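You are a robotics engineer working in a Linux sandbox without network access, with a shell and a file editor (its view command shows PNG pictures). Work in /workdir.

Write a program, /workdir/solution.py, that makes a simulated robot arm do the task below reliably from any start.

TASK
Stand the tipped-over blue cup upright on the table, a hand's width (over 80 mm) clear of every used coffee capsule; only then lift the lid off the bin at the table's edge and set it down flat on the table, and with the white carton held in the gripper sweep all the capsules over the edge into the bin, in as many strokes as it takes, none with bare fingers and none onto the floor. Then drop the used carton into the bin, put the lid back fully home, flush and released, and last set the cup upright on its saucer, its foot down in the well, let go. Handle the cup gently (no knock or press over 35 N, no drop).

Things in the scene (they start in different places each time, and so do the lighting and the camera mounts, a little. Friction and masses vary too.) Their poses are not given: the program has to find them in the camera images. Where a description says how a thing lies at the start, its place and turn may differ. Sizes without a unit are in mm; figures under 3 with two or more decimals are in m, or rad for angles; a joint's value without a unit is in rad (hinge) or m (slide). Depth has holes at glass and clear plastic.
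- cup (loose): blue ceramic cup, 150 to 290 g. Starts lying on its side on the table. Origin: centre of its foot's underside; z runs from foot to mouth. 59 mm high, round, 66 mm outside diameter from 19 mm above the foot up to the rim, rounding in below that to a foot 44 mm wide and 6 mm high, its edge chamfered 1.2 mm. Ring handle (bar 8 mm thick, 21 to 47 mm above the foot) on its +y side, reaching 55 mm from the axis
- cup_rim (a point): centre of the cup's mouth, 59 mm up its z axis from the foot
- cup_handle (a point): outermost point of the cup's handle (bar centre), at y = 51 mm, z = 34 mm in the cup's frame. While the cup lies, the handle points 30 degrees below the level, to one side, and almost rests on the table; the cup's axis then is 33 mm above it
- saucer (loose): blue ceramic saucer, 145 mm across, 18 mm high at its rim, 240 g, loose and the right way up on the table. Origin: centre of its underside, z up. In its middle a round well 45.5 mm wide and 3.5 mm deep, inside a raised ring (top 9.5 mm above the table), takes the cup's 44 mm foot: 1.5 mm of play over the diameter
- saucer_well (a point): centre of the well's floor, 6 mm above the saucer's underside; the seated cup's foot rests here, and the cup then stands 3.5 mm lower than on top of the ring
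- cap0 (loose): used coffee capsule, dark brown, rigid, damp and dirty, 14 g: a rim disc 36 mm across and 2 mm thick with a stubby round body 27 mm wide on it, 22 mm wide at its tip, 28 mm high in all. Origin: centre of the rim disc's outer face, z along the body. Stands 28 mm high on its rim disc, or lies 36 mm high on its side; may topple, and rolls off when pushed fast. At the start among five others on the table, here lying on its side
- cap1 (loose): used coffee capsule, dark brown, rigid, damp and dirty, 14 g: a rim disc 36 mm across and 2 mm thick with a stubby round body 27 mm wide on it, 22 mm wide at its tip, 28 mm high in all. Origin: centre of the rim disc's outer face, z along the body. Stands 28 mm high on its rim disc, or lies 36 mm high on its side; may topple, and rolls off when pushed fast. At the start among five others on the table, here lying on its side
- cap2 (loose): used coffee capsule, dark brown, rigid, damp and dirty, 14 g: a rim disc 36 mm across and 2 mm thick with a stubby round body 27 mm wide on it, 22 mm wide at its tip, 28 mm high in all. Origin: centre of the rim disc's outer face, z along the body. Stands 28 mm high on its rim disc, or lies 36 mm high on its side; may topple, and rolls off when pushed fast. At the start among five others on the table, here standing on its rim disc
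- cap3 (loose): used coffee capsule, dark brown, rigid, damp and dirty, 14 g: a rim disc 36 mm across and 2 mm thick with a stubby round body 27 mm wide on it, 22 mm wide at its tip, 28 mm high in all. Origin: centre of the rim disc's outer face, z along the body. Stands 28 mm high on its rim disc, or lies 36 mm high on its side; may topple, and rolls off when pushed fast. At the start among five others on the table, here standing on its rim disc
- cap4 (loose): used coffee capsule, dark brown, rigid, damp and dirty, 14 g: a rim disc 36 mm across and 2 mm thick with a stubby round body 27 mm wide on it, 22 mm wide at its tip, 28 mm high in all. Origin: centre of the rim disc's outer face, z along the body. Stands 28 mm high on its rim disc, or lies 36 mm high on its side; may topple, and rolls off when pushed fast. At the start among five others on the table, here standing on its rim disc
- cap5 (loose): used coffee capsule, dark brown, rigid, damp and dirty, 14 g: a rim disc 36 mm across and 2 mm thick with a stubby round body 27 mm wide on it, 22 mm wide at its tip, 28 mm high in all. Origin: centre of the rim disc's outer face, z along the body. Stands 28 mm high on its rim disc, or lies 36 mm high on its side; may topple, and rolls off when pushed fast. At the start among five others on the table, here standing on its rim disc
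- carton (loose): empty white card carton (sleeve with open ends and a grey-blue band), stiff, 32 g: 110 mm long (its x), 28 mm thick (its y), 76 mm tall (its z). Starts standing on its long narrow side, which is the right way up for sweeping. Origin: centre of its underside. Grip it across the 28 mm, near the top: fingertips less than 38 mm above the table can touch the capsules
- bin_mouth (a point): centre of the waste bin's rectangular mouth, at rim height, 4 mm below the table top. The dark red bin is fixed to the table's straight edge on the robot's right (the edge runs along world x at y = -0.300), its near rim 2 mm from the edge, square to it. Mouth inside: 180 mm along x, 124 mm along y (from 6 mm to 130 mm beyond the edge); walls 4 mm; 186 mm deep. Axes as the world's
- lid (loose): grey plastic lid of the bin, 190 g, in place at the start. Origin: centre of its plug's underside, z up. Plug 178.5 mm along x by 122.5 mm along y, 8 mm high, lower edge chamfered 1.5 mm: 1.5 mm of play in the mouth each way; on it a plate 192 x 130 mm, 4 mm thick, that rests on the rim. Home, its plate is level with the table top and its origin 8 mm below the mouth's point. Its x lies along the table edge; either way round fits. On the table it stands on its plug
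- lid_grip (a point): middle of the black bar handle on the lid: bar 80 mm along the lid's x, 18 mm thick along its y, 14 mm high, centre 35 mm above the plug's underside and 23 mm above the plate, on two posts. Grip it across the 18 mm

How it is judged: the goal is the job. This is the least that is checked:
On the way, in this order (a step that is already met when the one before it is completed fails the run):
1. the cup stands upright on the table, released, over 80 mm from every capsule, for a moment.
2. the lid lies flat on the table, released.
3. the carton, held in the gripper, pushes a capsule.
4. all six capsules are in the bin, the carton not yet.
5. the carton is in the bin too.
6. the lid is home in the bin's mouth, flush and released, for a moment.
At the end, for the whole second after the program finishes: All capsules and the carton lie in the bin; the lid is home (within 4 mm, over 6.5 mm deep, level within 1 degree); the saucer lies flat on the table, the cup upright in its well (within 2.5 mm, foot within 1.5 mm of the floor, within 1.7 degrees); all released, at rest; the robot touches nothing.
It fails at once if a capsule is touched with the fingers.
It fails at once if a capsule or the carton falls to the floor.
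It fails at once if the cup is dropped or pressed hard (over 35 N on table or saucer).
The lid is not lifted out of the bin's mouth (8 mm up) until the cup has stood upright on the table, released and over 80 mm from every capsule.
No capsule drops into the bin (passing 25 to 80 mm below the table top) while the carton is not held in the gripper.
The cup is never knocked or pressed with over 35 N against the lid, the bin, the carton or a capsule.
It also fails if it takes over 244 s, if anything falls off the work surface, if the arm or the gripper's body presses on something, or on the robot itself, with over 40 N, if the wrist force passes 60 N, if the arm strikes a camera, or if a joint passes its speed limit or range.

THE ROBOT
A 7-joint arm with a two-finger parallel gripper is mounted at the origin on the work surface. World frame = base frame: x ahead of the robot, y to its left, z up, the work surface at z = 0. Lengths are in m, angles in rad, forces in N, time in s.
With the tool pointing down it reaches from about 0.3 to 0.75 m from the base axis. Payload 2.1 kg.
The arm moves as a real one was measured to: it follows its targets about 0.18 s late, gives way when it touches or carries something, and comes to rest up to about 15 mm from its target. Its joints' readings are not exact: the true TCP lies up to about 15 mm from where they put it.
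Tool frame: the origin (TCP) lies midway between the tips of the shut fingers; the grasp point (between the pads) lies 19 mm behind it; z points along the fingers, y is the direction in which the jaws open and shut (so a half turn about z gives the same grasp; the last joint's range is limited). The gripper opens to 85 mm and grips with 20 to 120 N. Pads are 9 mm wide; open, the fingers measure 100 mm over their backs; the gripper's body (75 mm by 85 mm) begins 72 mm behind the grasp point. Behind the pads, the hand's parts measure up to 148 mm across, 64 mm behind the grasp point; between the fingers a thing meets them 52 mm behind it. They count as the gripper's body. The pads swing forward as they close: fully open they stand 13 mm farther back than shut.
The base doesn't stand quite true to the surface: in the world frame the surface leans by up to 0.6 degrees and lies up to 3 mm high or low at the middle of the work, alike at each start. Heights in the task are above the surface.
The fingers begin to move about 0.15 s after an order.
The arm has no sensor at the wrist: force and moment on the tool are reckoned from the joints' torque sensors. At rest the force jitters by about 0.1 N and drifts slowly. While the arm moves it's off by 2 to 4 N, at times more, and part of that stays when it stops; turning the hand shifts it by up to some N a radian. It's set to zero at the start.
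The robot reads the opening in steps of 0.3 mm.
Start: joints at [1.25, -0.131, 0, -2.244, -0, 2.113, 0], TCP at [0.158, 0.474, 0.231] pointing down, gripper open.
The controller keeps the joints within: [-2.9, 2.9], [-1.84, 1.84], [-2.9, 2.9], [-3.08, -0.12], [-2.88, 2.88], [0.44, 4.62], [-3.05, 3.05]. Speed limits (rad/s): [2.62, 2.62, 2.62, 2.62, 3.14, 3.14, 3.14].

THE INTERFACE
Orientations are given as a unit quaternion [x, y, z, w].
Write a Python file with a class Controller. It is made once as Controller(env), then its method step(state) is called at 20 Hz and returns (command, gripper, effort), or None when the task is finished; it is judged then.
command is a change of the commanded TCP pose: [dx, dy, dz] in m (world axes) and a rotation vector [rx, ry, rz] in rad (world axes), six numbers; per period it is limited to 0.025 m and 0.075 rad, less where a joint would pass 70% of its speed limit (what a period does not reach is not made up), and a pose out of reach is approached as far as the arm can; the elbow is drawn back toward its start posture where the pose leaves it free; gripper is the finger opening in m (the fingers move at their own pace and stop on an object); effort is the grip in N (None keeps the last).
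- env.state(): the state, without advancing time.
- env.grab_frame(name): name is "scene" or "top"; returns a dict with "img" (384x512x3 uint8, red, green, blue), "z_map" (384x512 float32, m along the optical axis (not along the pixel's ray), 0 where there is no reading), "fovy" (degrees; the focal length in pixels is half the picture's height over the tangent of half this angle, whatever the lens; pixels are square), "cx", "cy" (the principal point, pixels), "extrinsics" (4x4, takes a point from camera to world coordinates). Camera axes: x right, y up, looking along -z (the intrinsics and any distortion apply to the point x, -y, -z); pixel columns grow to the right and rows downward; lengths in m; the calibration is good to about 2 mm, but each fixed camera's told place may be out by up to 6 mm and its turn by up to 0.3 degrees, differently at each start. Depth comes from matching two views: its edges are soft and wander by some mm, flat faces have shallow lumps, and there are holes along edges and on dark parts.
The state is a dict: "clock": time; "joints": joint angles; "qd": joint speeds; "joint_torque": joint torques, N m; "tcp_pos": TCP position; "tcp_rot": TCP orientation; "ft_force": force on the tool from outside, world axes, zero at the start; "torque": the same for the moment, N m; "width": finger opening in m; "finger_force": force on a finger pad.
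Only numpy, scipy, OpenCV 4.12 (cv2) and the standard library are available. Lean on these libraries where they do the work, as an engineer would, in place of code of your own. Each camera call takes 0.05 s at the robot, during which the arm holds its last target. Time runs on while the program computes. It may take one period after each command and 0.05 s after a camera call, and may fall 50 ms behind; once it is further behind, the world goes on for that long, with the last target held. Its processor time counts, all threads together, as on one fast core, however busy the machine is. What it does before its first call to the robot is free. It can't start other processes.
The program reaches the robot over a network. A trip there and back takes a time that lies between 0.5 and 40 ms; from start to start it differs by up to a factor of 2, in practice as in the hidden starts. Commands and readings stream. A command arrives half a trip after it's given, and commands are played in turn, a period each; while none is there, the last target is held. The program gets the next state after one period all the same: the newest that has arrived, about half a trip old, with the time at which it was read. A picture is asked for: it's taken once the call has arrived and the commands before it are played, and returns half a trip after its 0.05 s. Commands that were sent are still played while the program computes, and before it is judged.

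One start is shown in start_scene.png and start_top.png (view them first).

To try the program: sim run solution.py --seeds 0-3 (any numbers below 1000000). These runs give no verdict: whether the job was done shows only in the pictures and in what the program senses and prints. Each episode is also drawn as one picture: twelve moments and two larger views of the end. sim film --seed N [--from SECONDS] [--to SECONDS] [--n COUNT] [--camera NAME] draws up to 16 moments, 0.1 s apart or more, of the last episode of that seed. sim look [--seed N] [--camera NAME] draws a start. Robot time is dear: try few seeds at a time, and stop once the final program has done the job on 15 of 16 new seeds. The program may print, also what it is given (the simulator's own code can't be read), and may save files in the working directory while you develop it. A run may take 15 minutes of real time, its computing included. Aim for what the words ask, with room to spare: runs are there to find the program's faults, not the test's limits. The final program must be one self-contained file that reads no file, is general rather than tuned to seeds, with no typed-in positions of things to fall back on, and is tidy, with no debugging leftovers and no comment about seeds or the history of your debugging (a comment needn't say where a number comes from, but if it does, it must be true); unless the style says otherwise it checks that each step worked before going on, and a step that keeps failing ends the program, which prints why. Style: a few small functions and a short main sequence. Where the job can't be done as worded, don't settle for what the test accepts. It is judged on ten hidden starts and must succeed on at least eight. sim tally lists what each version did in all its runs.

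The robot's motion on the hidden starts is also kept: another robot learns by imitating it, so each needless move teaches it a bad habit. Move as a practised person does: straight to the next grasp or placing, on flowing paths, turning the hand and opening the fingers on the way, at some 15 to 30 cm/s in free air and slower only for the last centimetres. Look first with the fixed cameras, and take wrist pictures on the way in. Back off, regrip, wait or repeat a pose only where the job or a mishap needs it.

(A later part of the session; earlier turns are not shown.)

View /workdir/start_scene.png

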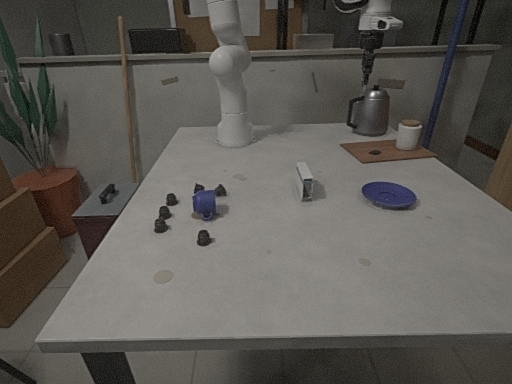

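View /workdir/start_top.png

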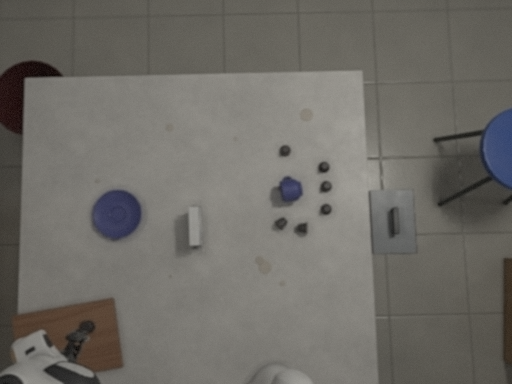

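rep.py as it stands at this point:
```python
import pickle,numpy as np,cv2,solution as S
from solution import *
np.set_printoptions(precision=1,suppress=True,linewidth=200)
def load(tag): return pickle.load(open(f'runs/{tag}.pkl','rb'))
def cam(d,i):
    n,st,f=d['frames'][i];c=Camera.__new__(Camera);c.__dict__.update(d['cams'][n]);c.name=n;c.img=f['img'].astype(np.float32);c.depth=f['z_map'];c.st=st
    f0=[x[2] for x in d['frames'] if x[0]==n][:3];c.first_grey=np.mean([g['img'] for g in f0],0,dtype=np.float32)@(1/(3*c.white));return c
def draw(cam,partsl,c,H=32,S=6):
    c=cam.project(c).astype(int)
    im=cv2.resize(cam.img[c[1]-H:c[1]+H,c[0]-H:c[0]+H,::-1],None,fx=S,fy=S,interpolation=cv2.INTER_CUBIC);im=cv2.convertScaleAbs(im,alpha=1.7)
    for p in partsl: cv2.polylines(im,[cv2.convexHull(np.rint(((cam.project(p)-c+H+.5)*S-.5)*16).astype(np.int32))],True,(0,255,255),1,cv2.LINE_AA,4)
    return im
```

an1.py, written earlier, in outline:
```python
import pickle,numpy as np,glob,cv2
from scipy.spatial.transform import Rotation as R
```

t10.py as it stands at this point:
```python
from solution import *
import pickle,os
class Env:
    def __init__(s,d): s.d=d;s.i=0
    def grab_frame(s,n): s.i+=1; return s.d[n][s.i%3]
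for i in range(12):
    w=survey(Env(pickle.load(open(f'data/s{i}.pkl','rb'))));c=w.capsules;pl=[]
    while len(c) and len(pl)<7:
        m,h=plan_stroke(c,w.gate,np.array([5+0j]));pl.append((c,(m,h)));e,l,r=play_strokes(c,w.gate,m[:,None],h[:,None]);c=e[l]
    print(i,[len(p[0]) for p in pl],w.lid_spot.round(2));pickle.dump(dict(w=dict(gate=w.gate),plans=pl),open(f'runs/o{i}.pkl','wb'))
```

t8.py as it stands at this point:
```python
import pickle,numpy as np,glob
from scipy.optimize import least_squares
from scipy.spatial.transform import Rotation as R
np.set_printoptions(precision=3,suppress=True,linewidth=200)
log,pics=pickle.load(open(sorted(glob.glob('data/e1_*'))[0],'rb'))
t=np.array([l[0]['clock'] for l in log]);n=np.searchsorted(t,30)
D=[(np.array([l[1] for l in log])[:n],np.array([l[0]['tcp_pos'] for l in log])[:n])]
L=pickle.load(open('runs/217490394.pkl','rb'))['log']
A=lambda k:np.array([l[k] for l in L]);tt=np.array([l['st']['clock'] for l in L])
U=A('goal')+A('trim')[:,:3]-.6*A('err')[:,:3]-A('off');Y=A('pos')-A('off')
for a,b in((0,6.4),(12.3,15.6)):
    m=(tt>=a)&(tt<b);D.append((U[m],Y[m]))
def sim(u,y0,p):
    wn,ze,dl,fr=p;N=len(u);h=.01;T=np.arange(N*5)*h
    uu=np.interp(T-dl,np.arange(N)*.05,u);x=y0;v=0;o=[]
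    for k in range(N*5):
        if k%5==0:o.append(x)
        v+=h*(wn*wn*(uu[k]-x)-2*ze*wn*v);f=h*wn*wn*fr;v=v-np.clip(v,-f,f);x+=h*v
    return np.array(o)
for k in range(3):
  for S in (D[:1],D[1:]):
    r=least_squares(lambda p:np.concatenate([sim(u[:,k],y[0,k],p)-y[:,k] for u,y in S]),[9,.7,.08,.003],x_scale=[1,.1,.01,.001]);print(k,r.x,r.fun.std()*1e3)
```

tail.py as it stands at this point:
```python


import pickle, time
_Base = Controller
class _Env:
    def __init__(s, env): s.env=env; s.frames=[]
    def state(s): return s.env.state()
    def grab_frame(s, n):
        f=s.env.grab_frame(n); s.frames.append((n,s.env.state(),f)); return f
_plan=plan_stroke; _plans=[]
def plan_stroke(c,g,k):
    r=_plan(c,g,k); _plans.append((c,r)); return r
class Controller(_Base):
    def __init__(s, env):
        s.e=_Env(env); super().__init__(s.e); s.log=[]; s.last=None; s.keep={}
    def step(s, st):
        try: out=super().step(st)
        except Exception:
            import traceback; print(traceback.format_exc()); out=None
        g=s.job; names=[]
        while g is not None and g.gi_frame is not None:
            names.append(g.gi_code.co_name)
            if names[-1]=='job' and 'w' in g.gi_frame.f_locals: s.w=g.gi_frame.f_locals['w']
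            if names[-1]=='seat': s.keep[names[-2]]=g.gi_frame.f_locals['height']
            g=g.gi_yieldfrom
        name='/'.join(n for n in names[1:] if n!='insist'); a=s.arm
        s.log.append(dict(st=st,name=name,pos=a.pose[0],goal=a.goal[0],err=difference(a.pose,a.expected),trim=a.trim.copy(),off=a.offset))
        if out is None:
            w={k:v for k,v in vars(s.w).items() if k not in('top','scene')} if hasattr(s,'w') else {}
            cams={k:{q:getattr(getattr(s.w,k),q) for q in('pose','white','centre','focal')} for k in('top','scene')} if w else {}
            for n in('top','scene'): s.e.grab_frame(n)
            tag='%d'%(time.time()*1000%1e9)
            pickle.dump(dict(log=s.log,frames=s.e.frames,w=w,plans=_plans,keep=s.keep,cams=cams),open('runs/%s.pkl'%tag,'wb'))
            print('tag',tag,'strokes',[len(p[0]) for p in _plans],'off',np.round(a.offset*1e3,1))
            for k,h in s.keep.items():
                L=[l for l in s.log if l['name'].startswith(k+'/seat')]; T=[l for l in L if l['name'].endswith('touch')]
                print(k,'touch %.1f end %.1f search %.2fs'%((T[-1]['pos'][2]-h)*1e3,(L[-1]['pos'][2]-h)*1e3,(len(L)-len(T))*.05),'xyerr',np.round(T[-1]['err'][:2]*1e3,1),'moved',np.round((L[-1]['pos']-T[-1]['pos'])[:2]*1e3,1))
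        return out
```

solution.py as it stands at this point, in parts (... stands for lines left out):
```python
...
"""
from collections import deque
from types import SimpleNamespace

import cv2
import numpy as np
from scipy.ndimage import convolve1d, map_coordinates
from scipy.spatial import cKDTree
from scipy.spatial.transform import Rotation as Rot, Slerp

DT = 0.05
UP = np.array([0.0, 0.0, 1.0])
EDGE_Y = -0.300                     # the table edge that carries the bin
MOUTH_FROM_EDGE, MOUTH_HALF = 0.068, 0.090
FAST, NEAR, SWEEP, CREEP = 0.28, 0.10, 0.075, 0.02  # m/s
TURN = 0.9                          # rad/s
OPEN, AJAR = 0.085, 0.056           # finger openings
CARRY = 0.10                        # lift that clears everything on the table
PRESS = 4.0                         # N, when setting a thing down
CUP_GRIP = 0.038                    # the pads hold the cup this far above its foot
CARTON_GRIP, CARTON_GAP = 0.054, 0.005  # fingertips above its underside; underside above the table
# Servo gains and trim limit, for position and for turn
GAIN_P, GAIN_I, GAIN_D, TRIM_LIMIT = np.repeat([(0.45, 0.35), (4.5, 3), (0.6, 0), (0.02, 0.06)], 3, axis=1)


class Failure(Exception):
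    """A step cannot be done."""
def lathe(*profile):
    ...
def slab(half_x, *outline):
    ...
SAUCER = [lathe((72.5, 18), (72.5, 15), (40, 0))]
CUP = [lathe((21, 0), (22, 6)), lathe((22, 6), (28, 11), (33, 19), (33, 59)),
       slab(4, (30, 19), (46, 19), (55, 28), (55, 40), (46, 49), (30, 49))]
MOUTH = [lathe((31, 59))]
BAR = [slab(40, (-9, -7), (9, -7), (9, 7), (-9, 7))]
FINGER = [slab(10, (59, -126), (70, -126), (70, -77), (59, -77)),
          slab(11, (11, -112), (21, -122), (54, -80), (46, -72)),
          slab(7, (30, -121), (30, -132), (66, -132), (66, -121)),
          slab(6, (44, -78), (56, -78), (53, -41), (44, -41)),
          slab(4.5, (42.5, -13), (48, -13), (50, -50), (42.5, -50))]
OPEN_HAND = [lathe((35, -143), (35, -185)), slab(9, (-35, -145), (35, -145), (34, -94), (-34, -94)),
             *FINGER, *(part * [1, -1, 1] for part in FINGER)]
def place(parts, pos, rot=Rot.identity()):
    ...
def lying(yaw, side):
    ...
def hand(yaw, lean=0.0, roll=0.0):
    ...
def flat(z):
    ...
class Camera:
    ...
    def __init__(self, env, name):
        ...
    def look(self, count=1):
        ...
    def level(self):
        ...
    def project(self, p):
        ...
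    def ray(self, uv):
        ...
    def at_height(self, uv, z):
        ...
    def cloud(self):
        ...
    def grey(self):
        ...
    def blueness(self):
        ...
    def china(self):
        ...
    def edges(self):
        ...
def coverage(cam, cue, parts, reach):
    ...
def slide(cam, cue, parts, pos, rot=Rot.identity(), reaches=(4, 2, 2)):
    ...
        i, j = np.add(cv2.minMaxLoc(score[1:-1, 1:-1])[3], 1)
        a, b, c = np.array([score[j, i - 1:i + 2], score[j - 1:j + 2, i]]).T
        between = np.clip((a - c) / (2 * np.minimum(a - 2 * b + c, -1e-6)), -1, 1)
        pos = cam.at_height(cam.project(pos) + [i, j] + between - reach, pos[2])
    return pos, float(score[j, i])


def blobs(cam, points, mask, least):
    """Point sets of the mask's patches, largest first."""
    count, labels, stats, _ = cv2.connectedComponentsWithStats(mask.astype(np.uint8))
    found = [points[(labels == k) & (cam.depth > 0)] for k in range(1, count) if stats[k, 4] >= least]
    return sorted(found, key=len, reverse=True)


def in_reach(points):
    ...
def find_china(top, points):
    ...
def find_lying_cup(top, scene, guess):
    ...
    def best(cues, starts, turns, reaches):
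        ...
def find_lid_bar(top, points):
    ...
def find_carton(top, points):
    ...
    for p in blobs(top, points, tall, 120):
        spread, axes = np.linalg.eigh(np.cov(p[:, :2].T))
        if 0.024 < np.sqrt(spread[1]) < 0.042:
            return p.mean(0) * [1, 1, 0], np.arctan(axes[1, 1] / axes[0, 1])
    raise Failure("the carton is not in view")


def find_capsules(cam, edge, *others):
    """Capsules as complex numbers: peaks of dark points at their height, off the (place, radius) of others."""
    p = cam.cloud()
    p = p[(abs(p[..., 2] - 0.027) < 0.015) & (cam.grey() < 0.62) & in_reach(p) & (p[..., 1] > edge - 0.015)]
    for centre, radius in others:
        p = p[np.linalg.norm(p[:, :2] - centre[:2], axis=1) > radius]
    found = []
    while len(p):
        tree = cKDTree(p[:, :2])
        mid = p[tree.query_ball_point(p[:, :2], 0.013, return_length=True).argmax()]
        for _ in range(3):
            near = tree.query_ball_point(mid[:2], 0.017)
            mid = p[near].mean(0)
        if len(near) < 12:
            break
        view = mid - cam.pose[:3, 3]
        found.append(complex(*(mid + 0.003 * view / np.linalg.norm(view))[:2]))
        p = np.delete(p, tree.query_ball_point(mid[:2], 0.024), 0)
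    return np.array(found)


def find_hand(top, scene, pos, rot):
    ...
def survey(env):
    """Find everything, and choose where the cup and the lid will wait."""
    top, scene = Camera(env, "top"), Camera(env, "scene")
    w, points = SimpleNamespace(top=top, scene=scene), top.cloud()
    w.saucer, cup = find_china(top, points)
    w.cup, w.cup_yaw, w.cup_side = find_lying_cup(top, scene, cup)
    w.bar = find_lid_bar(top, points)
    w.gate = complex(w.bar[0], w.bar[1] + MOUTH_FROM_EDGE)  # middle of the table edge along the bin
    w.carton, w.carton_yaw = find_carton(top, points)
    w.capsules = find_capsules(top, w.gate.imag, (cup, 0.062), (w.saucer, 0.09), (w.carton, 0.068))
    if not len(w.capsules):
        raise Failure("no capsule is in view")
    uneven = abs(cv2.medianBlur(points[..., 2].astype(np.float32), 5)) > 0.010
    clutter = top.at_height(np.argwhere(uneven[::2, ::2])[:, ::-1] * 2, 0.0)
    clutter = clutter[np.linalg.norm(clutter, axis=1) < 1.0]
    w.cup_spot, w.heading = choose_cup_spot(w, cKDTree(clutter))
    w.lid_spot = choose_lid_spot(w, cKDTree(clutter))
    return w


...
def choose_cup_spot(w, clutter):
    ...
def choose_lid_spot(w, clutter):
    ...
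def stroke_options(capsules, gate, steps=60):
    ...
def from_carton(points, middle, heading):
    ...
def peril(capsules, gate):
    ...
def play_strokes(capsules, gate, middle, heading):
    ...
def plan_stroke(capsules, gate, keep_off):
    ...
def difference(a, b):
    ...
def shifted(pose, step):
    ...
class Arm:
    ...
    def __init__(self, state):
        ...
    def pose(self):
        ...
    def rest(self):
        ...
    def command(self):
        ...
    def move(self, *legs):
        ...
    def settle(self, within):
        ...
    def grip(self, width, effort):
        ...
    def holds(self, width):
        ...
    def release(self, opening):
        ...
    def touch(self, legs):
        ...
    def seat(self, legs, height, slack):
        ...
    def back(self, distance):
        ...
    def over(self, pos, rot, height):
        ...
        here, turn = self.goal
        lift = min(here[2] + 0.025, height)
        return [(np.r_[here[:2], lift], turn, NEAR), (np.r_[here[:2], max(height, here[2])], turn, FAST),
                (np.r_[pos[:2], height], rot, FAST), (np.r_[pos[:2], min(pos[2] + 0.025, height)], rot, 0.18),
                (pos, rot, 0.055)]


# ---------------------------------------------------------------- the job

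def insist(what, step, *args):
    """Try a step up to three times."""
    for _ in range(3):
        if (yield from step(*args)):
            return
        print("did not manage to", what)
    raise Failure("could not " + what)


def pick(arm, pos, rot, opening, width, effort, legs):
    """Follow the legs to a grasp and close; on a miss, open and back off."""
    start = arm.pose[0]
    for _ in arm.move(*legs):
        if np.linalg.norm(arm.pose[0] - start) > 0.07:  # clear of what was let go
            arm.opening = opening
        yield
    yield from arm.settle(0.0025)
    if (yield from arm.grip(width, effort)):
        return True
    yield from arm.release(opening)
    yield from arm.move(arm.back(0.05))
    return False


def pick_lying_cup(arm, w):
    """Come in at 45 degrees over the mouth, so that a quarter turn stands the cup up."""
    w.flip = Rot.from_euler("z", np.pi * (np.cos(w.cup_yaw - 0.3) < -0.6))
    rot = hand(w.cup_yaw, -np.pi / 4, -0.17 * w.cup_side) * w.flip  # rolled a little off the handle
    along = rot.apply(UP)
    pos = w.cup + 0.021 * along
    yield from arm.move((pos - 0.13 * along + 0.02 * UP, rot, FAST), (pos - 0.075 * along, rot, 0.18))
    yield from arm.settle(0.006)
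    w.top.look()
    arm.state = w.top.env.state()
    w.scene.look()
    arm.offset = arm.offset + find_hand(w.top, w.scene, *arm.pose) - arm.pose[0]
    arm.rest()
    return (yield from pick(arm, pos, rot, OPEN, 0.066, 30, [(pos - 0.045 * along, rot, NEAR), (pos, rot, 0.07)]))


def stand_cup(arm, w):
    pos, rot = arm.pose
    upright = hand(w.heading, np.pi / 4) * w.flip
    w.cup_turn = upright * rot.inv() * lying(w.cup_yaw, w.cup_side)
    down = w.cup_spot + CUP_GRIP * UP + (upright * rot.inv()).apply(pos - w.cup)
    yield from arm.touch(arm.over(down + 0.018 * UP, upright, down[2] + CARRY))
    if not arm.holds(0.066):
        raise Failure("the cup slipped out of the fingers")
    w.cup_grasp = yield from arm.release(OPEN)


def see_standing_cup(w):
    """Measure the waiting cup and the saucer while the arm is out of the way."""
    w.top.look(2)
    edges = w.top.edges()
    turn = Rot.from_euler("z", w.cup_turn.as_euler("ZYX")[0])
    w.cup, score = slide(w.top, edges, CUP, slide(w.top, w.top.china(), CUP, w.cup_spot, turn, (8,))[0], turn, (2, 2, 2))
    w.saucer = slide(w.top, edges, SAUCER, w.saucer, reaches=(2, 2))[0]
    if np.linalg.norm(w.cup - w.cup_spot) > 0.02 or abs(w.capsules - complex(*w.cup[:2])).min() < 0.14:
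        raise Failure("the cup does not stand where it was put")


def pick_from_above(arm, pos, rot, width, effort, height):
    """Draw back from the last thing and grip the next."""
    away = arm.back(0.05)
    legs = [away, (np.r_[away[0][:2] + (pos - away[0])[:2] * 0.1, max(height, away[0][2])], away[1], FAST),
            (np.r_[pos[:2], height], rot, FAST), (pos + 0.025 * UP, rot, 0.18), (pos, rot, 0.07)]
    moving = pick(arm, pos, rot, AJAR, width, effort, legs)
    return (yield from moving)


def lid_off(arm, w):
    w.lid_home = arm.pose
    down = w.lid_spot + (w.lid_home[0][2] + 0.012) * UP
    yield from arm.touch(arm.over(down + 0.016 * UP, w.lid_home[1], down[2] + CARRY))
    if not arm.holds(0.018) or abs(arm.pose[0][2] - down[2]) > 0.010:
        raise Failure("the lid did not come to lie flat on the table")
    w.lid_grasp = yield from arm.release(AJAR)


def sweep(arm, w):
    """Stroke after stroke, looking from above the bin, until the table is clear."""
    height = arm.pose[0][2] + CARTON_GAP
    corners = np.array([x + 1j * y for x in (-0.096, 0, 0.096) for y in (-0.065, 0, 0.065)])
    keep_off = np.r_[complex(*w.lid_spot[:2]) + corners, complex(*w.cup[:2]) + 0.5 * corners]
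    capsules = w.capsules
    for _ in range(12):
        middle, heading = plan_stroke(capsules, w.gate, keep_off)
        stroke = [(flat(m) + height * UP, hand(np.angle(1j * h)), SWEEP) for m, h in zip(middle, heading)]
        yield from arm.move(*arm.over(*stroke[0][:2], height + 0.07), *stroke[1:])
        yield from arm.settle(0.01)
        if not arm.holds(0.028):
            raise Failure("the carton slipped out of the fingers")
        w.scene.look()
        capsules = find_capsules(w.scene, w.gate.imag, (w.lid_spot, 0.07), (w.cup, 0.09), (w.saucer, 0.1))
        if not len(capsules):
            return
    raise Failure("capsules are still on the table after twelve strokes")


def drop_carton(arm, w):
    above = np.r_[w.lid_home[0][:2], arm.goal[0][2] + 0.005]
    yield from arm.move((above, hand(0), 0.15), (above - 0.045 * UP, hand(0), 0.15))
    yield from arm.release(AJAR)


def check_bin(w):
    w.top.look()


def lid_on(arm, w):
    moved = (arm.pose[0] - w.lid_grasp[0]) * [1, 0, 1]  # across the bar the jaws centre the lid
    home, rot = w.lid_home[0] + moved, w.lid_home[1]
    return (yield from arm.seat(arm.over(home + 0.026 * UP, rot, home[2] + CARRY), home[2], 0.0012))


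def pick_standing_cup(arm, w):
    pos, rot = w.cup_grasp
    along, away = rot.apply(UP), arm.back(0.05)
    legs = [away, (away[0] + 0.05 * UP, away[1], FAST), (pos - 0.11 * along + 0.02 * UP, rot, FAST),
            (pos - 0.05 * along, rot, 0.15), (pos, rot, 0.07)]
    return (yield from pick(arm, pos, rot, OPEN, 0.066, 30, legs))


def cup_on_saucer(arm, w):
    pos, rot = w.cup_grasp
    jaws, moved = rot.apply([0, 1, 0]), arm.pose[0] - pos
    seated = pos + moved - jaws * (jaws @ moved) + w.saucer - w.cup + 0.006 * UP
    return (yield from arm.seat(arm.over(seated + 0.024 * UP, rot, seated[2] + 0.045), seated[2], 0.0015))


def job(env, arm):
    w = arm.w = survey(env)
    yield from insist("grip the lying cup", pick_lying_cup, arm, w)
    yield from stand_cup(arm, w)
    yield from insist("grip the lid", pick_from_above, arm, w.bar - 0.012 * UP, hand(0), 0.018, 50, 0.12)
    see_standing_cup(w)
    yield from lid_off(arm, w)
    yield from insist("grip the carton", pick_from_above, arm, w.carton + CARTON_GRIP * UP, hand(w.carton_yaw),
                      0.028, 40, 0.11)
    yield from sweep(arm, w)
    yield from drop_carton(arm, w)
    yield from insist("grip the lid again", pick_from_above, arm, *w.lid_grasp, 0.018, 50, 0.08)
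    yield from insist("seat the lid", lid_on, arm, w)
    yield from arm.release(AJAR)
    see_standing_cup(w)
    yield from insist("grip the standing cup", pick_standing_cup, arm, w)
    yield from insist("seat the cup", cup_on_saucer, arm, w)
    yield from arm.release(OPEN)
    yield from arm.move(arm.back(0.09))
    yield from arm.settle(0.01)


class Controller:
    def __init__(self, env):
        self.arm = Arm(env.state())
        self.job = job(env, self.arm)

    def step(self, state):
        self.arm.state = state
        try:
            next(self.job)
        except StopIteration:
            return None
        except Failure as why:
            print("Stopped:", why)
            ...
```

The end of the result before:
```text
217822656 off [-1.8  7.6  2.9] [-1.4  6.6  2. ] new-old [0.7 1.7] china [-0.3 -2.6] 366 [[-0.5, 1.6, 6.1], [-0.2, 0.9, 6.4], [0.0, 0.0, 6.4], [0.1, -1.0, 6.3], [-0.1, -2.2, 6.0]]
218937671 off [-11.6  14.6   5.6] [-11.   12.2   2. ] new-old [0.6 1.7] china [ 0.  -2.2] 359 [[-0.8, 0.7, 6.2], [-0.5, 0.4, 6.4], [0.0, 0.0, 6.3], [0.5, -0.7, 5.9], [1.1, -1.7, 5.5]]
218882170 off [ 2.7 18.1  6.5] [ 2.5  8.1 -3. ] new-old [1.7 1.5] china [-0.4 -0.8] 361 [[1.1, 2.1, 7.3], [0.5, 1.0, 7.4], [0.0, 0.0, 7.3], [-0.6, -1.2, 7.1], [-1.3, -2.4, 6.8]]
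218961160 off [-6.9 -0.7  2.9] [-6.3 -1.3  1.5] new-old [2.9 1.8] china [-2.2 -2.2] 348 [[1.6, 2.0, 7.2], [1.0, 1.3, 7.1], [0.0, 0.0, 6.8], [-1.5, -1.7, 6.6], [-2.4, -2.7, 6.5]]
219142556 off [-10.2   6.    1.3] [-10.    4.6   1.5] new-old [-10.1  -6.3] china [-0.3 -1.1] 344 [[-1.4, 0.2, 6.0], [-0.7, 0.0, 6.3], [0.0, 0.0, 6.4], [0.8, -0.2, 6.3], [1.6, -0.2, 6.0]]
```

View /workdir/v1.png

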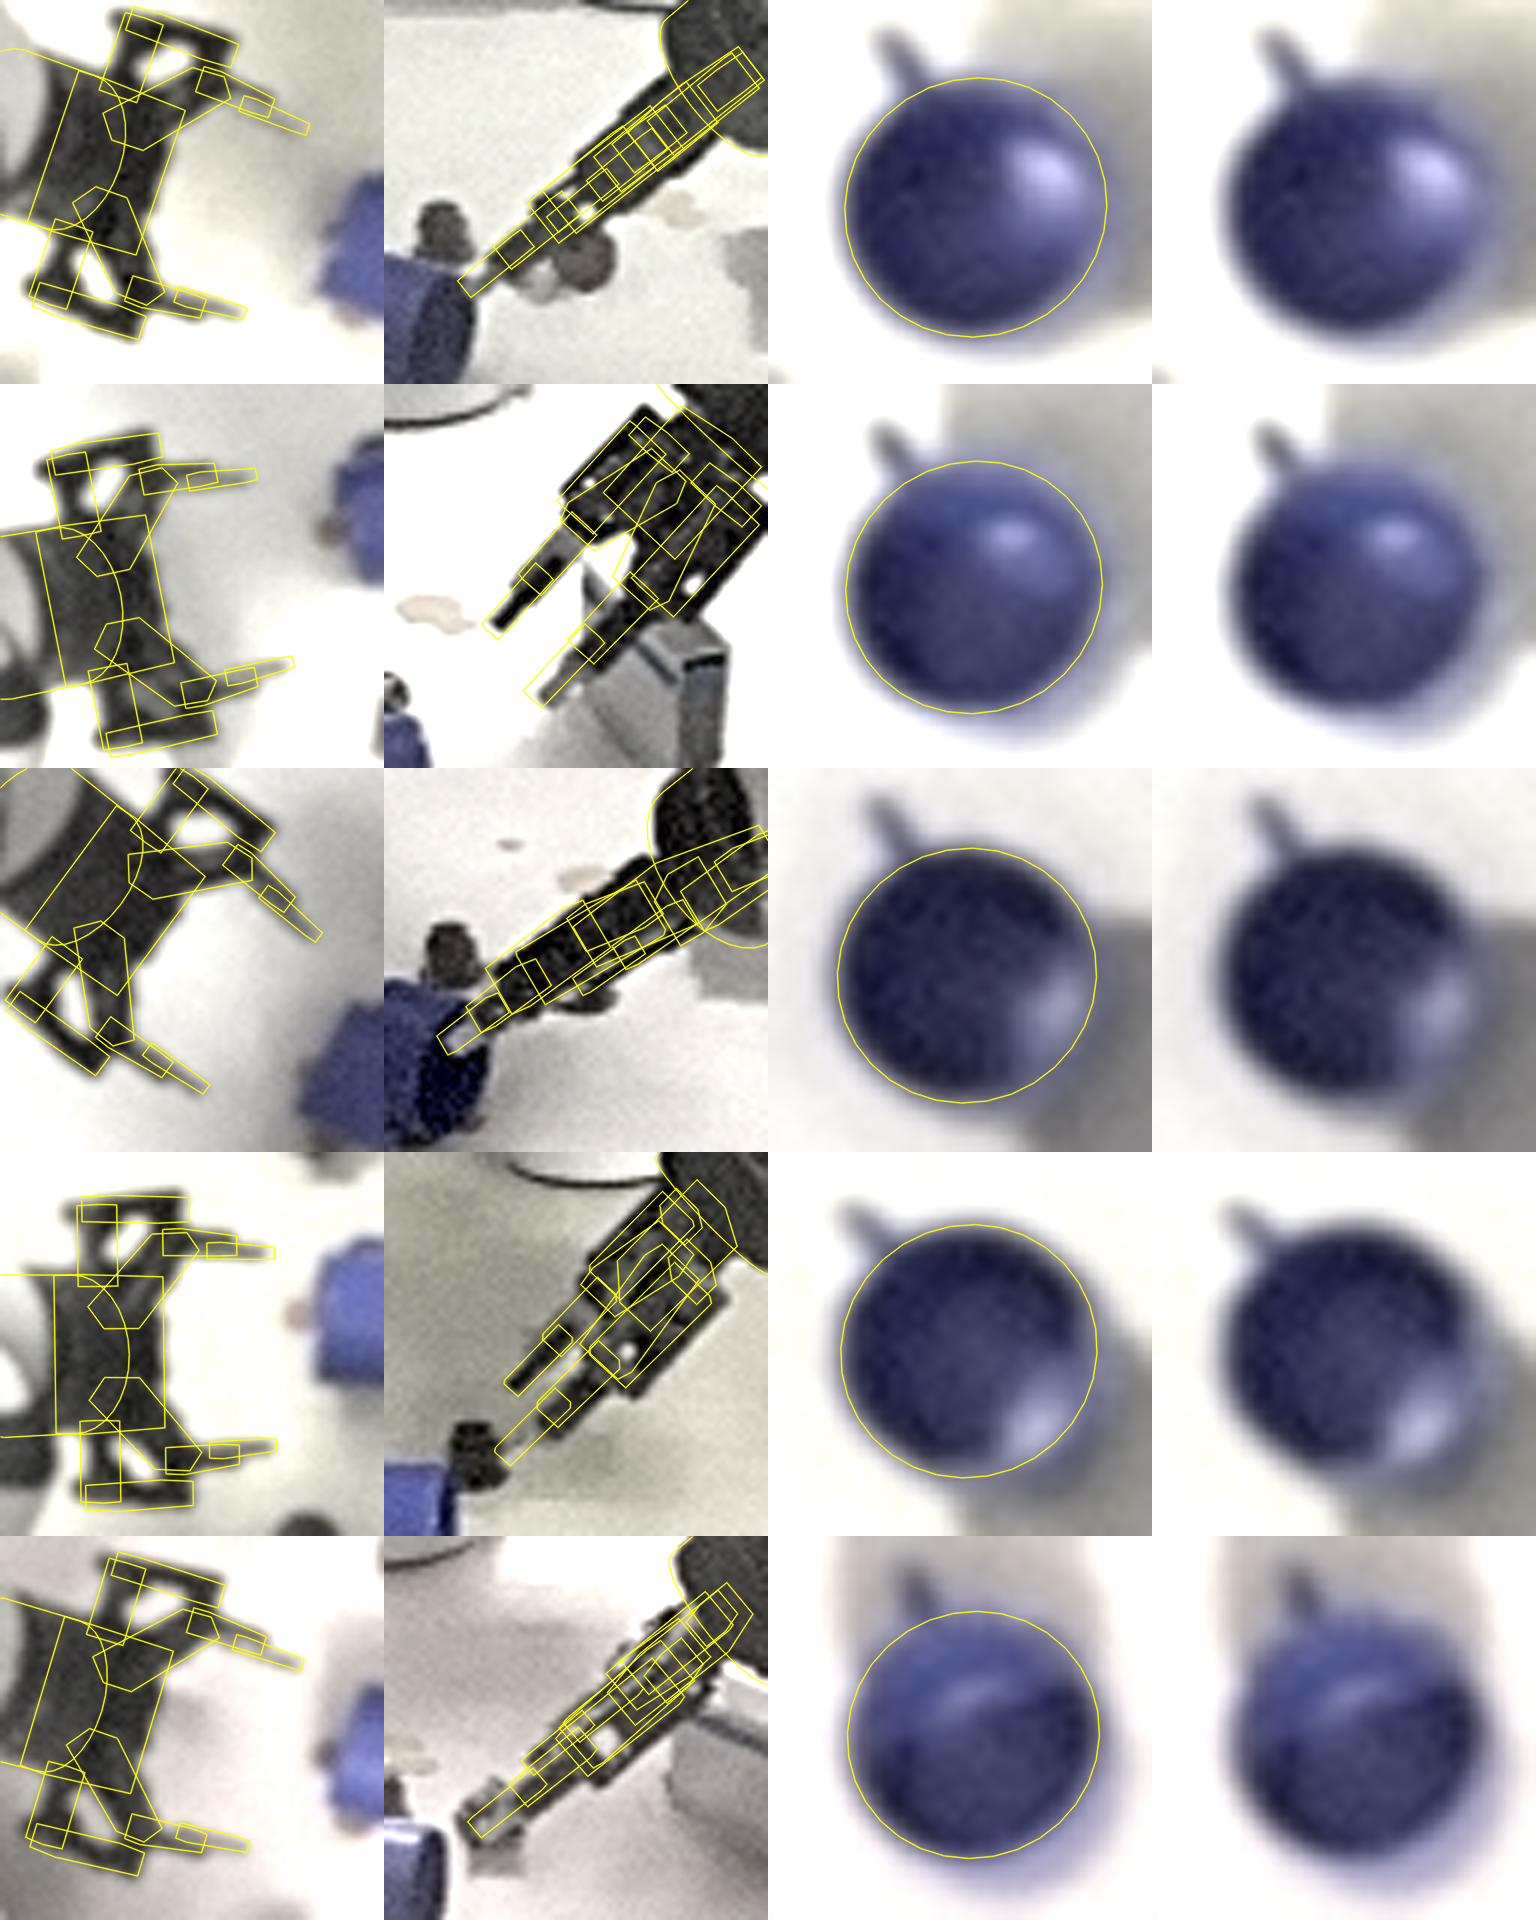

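```bash
cd /workdir; python3 - <<'E'
s=open('solution.py').read()
s=s.replace("def blobs(",'''def centre_of_rim(cam, pos, radius, height):
    """Centre of a dark round thing, from a circle through the steepest point on each of many spokes."""
    spokes = flat(np.exp(1j * np.linspace(0, 2 * np.pi, 72, endpoint=False)))
    radii = radius + np.linspace(-0.006, 0.006, 61)
    shade, design = np.sqrt(cv2.GaussianBlur(cam.grey(), (0, 0), 0.7)), np.c_[spokes[:, :2], np.ones(72)]
    for _ in range(2):
        uv = cam.project(pos + height * UP + spokes[:, None] * radii[:, None])
        slope = np.gradient(map_coordinates(shade, [uv[..., 1], uv[..., 0]]), axis=1)
        found, weight = radii[slope.argmax(1)], np.clip(slope.max(1) / np.median(slope.max(1)), 0, 1)
        fit = least_squares(lambda x: weight * (design @ x - found), [0, 0, radius], loss="cauchy", f_scale=0.0007)
        pos = pos + [*fit.x[:2], 0]
    cam.dbg=(found-design@fit.x,weight,fit.x[2])
    return pos


def blobs(''').replace("from scipy.spatial import","from scipy.optimize import least_squares\nfrom scipy.spatial import")
open('solution.py','w').write(s)
E
cat > t13.py <<'E'
from rep import *
import sys
from an1 import plot
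pl=[]
for tag in sys.argv[1:]:
    d=load(tag);w=d['w']
    c=cam(d,8);c2=cam(d,9);c.img=(c.img+c2.img)/2
    p0,sc0=slide(c,c.china(),MOUTH,w['cup_spot'],reaches=(12,2));E=c.edges();q=slide(c,E,MOUTH,p0)[0]
    n=centre_of_rim(c,p0,.031,.059);a=c.dbg;s0=slide(c,E,SAUCER,w['saucer'])[0];s=centre_of_rim(c,s0,.0725,.017);b=c.dbg
    pl.append((tag,np.arange(72)/6,np.c_[a[0]*1e3,a[1],b[0]*1e3,b[1]]))
    k=[i for i,f in enumerate(d['frames']) if f[0]=='scene' and i>8][0];sc=cam(d,k);turn=Rot.from_euler('z',w['cup_turn'].as_euler('ZYX')[0])
    def lat(p,parts,rot=Rot.identity()):
        f=slide(sc,sc.edges(),parts,p,rot)[0];v=p-sc.pose[:3,3];v[2]=0;v/=np.linalg.norm(v);return np.array([(f-p)@np.cross(v,UP),(f-p)@v])*1e3
    print(tag,'rim-flux',(n-q)[:2]*1e3,'rim-used',(n-w['cup'])[:2]*1e3,'r %.1f %.1f'%(a[2]*1e3,b[2]*1e3),'saucer',(s-s0)[:2]*1e3,'scene cup',lat(n,CUP,turn),'saucer',lat(s,SAUCER))
plot(pl,'v.png',900,150)
E
python3 t13.py 217822656 218937671 218882170 218961160 219142556
```

View /workdir/v.png

```text
217822656 rim-flux [-0.1  0.9] rim-used [0.6 2.6] r 29.5 72.1 saucer [-0.6  1.9] scene cup [-3.5  5.2] saucer [-4.4  3.3]
218937671 rim-flux [-0.1  0.2] rim-used [0.5 1.9] r 29.6 71.6 saucer [-1.9  1.1] scene cup [-2.   3.8] saucer [-1.   2.6]
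218882170 rim-flux [0.6 0.8] rim-used [2.3 2.3] r 29.3 71.6 saucer [0.6 2.1] scene cup [-0.4  3.3] saucer [1.  1.8]
218961160 rim-flux [0.7 1. ] rim-used [3.6 2.8] r 28.9 71.8 saucer [1.4 1.4] scene cup [-3.5  3.3] saucer [-3.6 -2.2]
219142556 rim-flux [0.2 0.2] rim-used [-9.8 -6.1] r 30.2 71.8 saucer [-1.6 -0.6] scene cup [-0.3  3.9] saucer [-1.5  3.7]
```

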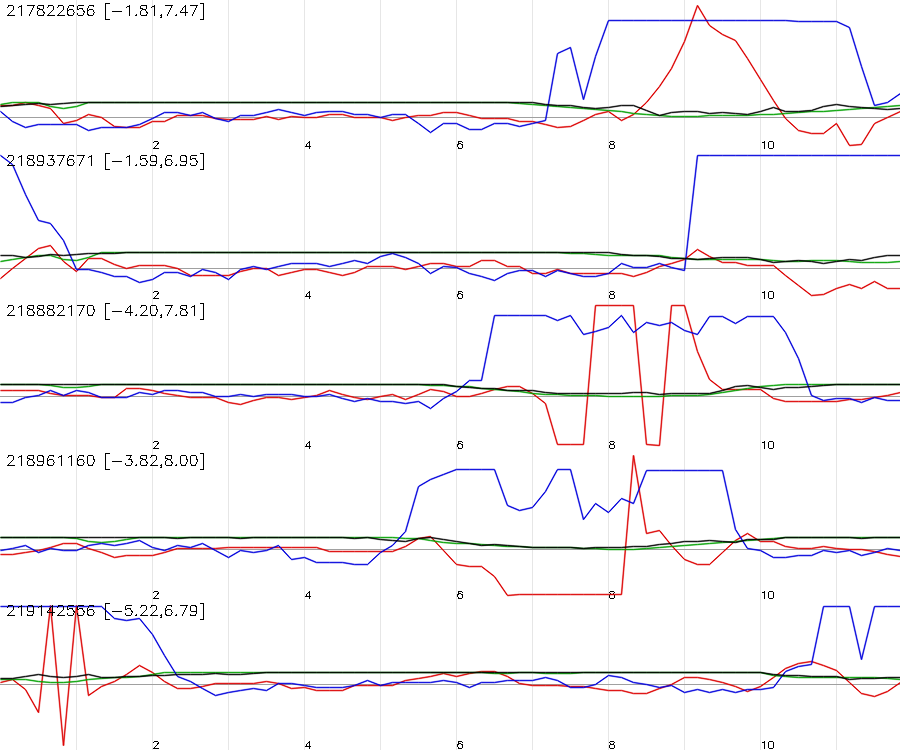

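```bash
cd /workdir; python3 - <<'E'
s=open('solution.py').read()
def rep(a,b):
    global s
    assert a in s,a
    s=s.replace(a,b)
def between(a,b,new):
    global s
    i=s.index(a);j=s.index(b,i);s=s[:i]+new+s[j:]
between("def centre_of_rim(","def blobs(",'''def centre_of_rim(cam, pos, radius, height):
    """Centre of a dark round thing: a circle through the steepest point on each spoke, shadows outvoted."""
    spokes = flat(np.exp(1j * np.radians(range(0, 360, 5))))
    outward = np.linspace(-0.006, 0.006, 61)
    shade = np.sqrt(cv2.GaussianBlur(cam.grey(), (0, 0), 0.7))
    for _ in range(2):
        uv = cam.project(pos + height * UP + spokes[:, None] * (radius + outward)[:, None])
        slope = np.gradient(map_coordinates(shade, [uv[..., 1], uv[..., 0]], order=2), axis=1)
        found, weight = outward[slope.argmax(1)], np.clip(slope.max(1) / np.median(slope.max(1)), 0, 1)
        fit = least_squares(lambda xy: weight * (spokes[:, :2] @ xy - found) * 1000, [0, 0], loss="cauchy", f_scale=0.7)
        pos = pos + [*fit.x, 0]
    return pos


''')
rep('''def find_capsules(cam, edge, *others):
    """Capsules as complex numbers: peaks of dark points at their height, off the (place, radius) of others."""''',
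'''def find_capsules(cam, edge, *others):
    """Capsules as complex numbers: peaks of dark points at their height, outside (place, half size) boxes."""''')
rep("abs(p[..., 2] - 0.027) < 0.015","abs(p[..., 2] - 0.028) < 0.014")
rep('''    for centre, radius in others:
        p = p[np.linalg.norm(p[:, :2] - centre[:2], axis=1) > radius]''','''    for centre, half in others:
        p = p[(abs(p[:, :2] - centre[:2]) > half).any(1)]''')
rep("(cup, 0.062), (w.saucer, 0.09), (w.carton, 0.068))","(cup, 0.058), (w.saucer, 0.085), (w.carton, (0.068, 0.05)))")
rep("(w.lid_spot, 0.07), (w.cup, 0.09), (w.saucer, 0.1))","(w.lid_spot, (0.125, 0.09)), (w.cup, 0.09), (w.saucer, 0.1))")
rep("0.054, 0.005","0.054, 0.007")
between("# ---------------------------------------------------------------- the job","class Controller",'''# ---------------------------------------------------------------- the job

def insist(what, step, *args):
    """Try a step up to three times."""
    for _ in range(3):
        if (yield from step(*args)):
            return
        print("Did not manage to", what)
    raise Failure("could not " + what)


def pick(arm, legs, opening, width, effort):
    """Follow the legs to a grasp and close; on a miss, open and back off."""
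    start = arm.pose[0]
    for _ in arm.move(*legs):
        if np.linalg.norm(arm.pose[0] - start) > 0.07:  # clear of what was last let go
            arm.opening = opening
        yield
    yield from arm.settle(0.0025)
    if (yield from arm.grip(width, effort)):
        return True
    yield from arm.release(opening)
    yield from arm.move(arm.back(0.05))
    return False


def pick_from_above(arm, pos, rot, width, height):
    """Draw back from the last thing, cross over at `height` and grip the next."""
    away, turn, _ = back = arm.back(0.05)
    legs = [back, (np.r_[(away + 0.1 * (pos - away))[:2], height], turn, FAST),
            (np.r_[pos[:2], height], rot, FAST), (pos + 0.025 * UP, rot, 0.18), (pos, rot, 0.07)]
    return pick(arm, legs, AJAR, width, 45)


def pick_lying_cup(arm, w):
    """Come in at 45 degrees over the mouth, so that a quarter turn stands the cup up."""
    rot = hand(w.cup_yaw, -np.pi / 4, -0.17 * w.cup_side) * w.flip  # rolled a little off the handle
    along = rot.apply(UP)
    pos = w.cup + 0.021 * along
    yield from arm.move((pos - 0.13 * along + 0.02 * UP, rot, FAST), (pos - 0.075 * along, rot, 0.18))
    yield from arm.settle(0.006)
    w.top.look()
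    arm.state = w.top.env.state()
    w.scene.look()
    arm.offset = arm.offset + find_hand(w.top, w.scene, *arm.pose) - arm.pose[0]
    arm.rest()
    if (yield from pick(arm, [(pos - 0.045 * along, rot, NEAR), (pos, rot, 0.07)], OPEN, 0.066, CUP_EFFORT)):
        return True
    yield from arm.move((arm.goal[0] + 0.1 * UP - 0.1 * along, rot, FAST))
    w.top.look(2), w.scene.look(2)
    w.cup, w.cup_yaw, w.cup_side = find_lying_cup(w.top, w.scene, w.cup)
    return False


def stand_cup(arm, w):
    pos, rot = arm.pose
    upright = hand(w.heading, np.pi / 4) * w.flip
    down = w.cup_spot + CUP_GRIP * UP + (upright * rot.inv()).apply(pos - w.cup)
    yield from arm.touch(arm.over(down + 0.016 * UP, upright, down[2] + CARRY))
    if not arm.holds(0.066) or abs(arm.pose[0][2] - down[2]) > 0.012:
        raise Failure("the cup did not come to stand on the table")
    w.cup_grasp = yield from arm.release(OPEN)


def check_cup(w):
    """See that the cup stands clear of the capsules, and measure it and the saucer exactly."""
    w.top.look(2)
    rough, covered = slide(w.top, w.top.china(), MOUTH, w.cup_spot, reaches=(12, 2))
    if covered < 200 or abs(w.capsules - complex(*rough[:2])).min() < 0.14:
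        raise Failure("the cup does not stand where it was put")
    w.cup = centre_of_rim(w.top, rough, 0.0295, 0.059)
    w.saucer = centre_of_rim(w.top, w.saucer, 0.0718, 0.017)


def lay_lid_down(arm, w):
    w.lid_home = arm.pose
    down = w.lid_spot + (w.lid_home[0][2] + 0.012) * UP
    yield from arm.touch(arm.over(down + 0.014 * UP, w.lid_home[1], down[2] + CARRY))
    if not arm.holds(0.018) or abs(arm.pose[0][2] - down[2]) > 0.012:
        raise Failure("the lid did not come to lie flat on the table")
    w.lid_grasp = yield from arm.release(AJAR)


def sweep(arm, w):
    """Stroke after stroke, looking after each, until the table is clear."""
    height = arm.pose[0][2] + CARTON_GAP
    corners = np.array([x + 1j * y for x in (-0.096, 0, 0.096) for y in (-0.065, 0, 0.065)])
    keep_off = np.r_[complex(*w.lid_spot[:2]) + corners, complex(*w.cup[:2]) + 0.5 * corners]
    capsules = w.capsules
    for _ in range(12):
        middle, heading = plan_stroke(capsules, w.gate, keep_off)
        stroke = [(flat(m) + height * UP, hand(np.angle(1j * h)), SWEEP) for m, h in zip(middle, heading)]
        yield from arm.move(*arm.over(*stroke[0][:2], height + 0.07), *stroke[1:])
        yield from arm.settle(0.01)
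        if not arm.holds(0.028):
            raise Failure("the carton slipped out of the fingers")
        w.scene.look()
        capsules = find_capsules(w.scene, w.gate.imag, (w.lid_spot, (0.125, 0.09)), (w.cup, 0.09), (w.saucer, 0.1))
        if not len(capsules):
            return
    raise Failure("capsules are still on the table after twelve strokes")


def drop_carton(arm, w):
    above = np.r_[w.lid_home[0][:2], arm.goal[0][2]]
    yield from arm.move((above, hand(0), 0.15), (above - 0.04 * UP, hand(0), 0.15))
    yield from arm.release(AJAR)


def check_bin(w):
    w.top.look()
    p = w.top.cloud() - w.bar * [1, 1, 0]
    if (abs(p) < [0.07, 0.045, 0.03]).all(-1).sum() > 60:
        raise Failure("something sticks out of the bin")


def put_lid_home(arm, w):
    """Bring the lid back to the very pose it was lifted from."""
    regripped = (arm.pose[0] - w.lid_grasp[0]) * [1, 0, 1]  # across the bar the jaws centre it
    home = w.lid_home[0] + regripped
    yield from insist("seat the lid", arm.seat, home, w.lid_home[1], 0.008, CARRY)
    yield from arm.release(AJAR)


def pick_standing_cup(arm, w):
    """Take the cup just as it was left."""
    (pos, rot), back = w.cup_grasp, arm.back(0.05)
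    along = rot.apply(UP)
    legs = [back, (back[0] + 0.05 * UP, back[1], FAST), (pos - 0.11 * along + 0.02 * UP, rot, FAST),
            (pos - 0.05 * along, rot, 0.15), (pos, rot, 0.07)]
    return pick(arm, legs, OPEN, 0.066, CUP_EFFORT)


def put_cup_on_saucer(arm, w):
    pos, rot = w.cup_grasp
    jaws, regripped = rot.apply([0, 1, 0]), arm.pose[0] - pos
    well = pos + regripped - jaws * (jaws @ regripped) + w.saucer - w.cup + 0.006 * UP
    yield from insist("seat the cup", arm.seat, well, rot, 0.0035, 0.045)
    yield from arm.release(OPEN)
    yield from arm.move(arm.back(0.09))
    yield from arm.settle(0.01)


def job(env, arm):
    w = survey(env)
    yield from insist("grip the lying cup", pick_lying_cup, arm, w)
    yield from stand_cup(arm, w)
    yield from insist("grip the lid", pick_from_above, arm, w.bar - 0.012 * UP, hand(0), 0.018, 0.12)
    check_cup(w)
    yield from lay_lid_down(arm, w)
    yield from insist("grip the carton", pick_from_above, arm, w.carton + CARTON_GRIP * UP, hand(w.carton_yaw), 0.028, 0.11)
    yield from sweep(arm, w)
    yield from drop_carton(arm, w)
    yield from insist("grip the lid again", pick_from_above, arm, *w.lid_grasp, 0.018, 0.08)
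    check_bin(w)
    yield from put_lid_home(arm, w)
    check_cup(w)
    yield from insist("grip the standing cup", pick_standing_cup, arm, w)
    yield from put_cup_on_saucer(arm, w)


''')
rep("CUP_GRIP = 0.038                    # the pads hold the cup this far above its foot","CUP_GRIP, CUP_EFFORT = 0.038, 30     # the pads hold the cup this far above its foot, with so many N")
rep("    w.bar = find_lid_bar","    w.flip = Rot.from_euler(\"z\", np.pi * (np.cos(w.cup_yaw - 0.3) < -0.6))  # keeps the last joint in range\n    w.bar = find_lid_bar")
between("    def seat(","    def back(",'''    def seat(self, pos, rot, depth, lift):
        """Carry the load over and set it into a recess, feeling round in a spiral if it stops on the brim."""
        free = yield from self.touch(self.over(pos + (depth + 0.019) * UP, rot, pos[2] + lift))
        self.trimmed[2], angle = 0, 0.0
        while self.pose[0][2] > pos[2] + 0.0016:
            radius = 0.002 + 0.00035 * angle
            if radius > 0.009:
                self.rest()
                return False
            angle += min(0.0007 / radius, 0.2)
            sink = np.clip(0.0002 * (free + PRESS - self.state["ft_force"][2]), -0.001, 0.001)
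            self.goal = np.r_[pos[:2], self.goal[0][2] - sink] + flat(radius * np.exp(1j * angle)), rot
            yield
        return True

''')
open('solution.py','w').write(s)
t=open('tail.py').read()
t=t.replace("s.keep[names[-2]]=g.gi_frame.f_locals['height']","s.keep[names[1]]=g.gi_frame.f_locals['pos'][2]")
t=t.replace("        if out is None:\n","""        if DEVGRAB and name=='sweep/move' and a.goal[0][2]<.075 and a.speed[1]<-.02:
            y=a.pose[0][1]-s.w.gate.imag;k=len(_plans)
            if y<.055 and k not in s.got:
                s.got.add(k);f=s.e.env.grab_frame('scene');s.mid.append(('scene',st,f))
        if out is None:
""").replace("s.keep={}","s.keep={}; s.got=set(); s.mid=[]").replace("dict(log=s.log,","dict(mid=s.mid,log=s.log,").replace("_Base = Controller","_Base = Controller; DEVGRAB=True")
open('tail.py','w').write(t)
E
cat > t14.py <<'E'
from rep import *
import sys
for tag in sys.argv[1:]:
    d=load(tag);w=d['w'];c=cam(d,8);p=slide(c,c.china(),MOUTH,w['cup_spot'],reaches=(12,2))[0];P=c.cloud();u,v=np.rint(c.project(p+.059*UP)).astype(int)
    print(tag,'depth in cup',P[v-3:v+4,u-3:u+4,2].mean()*1e3,[np.round(find_capsules(cam(d,i),w['gate'].imag,(w['lid_spot'],(.125,.09)),(w['cup'],.09),(w['saucer'],.1)),3) for i,f in enumerate(d['frames']) if f[0]=='scene' and i>8])
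E
python3 t14.py 217822656 218937671 218961160 219142556; python3 t10.py | cut -c1-40; rm runs/o*
```

```text
217822656 depth in cup 8.529734443998825 [array([0.5-0.2j, 0.4-0.j , 0.4-0.1j, 0.4-0.2j]), array([0.4-0.j , 0.4-0.1j]), array([], dtype=float64), array([], dtype=float64)]
218937671 depth in cup 11.812656477065204 [array([0.7+0.1j, 0.7-0.1j, 0.6-0.1j, 0.6-0.3j]), array([], dtype=float64), array([], dtype=float64)]
218961160 depth in cup 34.03906482643075 [array([0.7-0.1j, 0.7-0.2j, 0.6-0.2j, 0.6-0.2j]), array([0.7-0.2j]), array([], dtype=float64), array([], dtype=float64)]
219142556 depth in cup 11.162033972504428 [array([0.5+0.1j, 0.5-0.1j, 0.4+0.j , 0.5-0.1j]), array([0.5-0.1j]), array([], dtype=float64), array([], dtype=float64)]
0 [6, 3, 1] [ 0.3  -0.18  0.  ]
1 [6, 3, 1] [0.64 0.04 0.  ]
2 [6, 3, 1] [ 0.28 -0.18  0.  ]
3 [6, 3] [ 0.28 -0.18  0.  ]
4 [6, 3, 1] [0.28 0.18 0.  ]
5 [6, 3] [0.22 0.24 0.  ]
6 [6, 3] [ 0.3  -0.18  0.  ]
7 [6, 3, 1] [0.68 0.08 0.  ]
8 [6, 3] [0.26 0.2  0.  ]
9 [6, 3] [ 0.3  -0.18  0.  ]
10 [6, 3, 1] [ 0.3  -0.18  0.  ]
11 [6, 3, 1] [0.7  0.04 0.  ]
```

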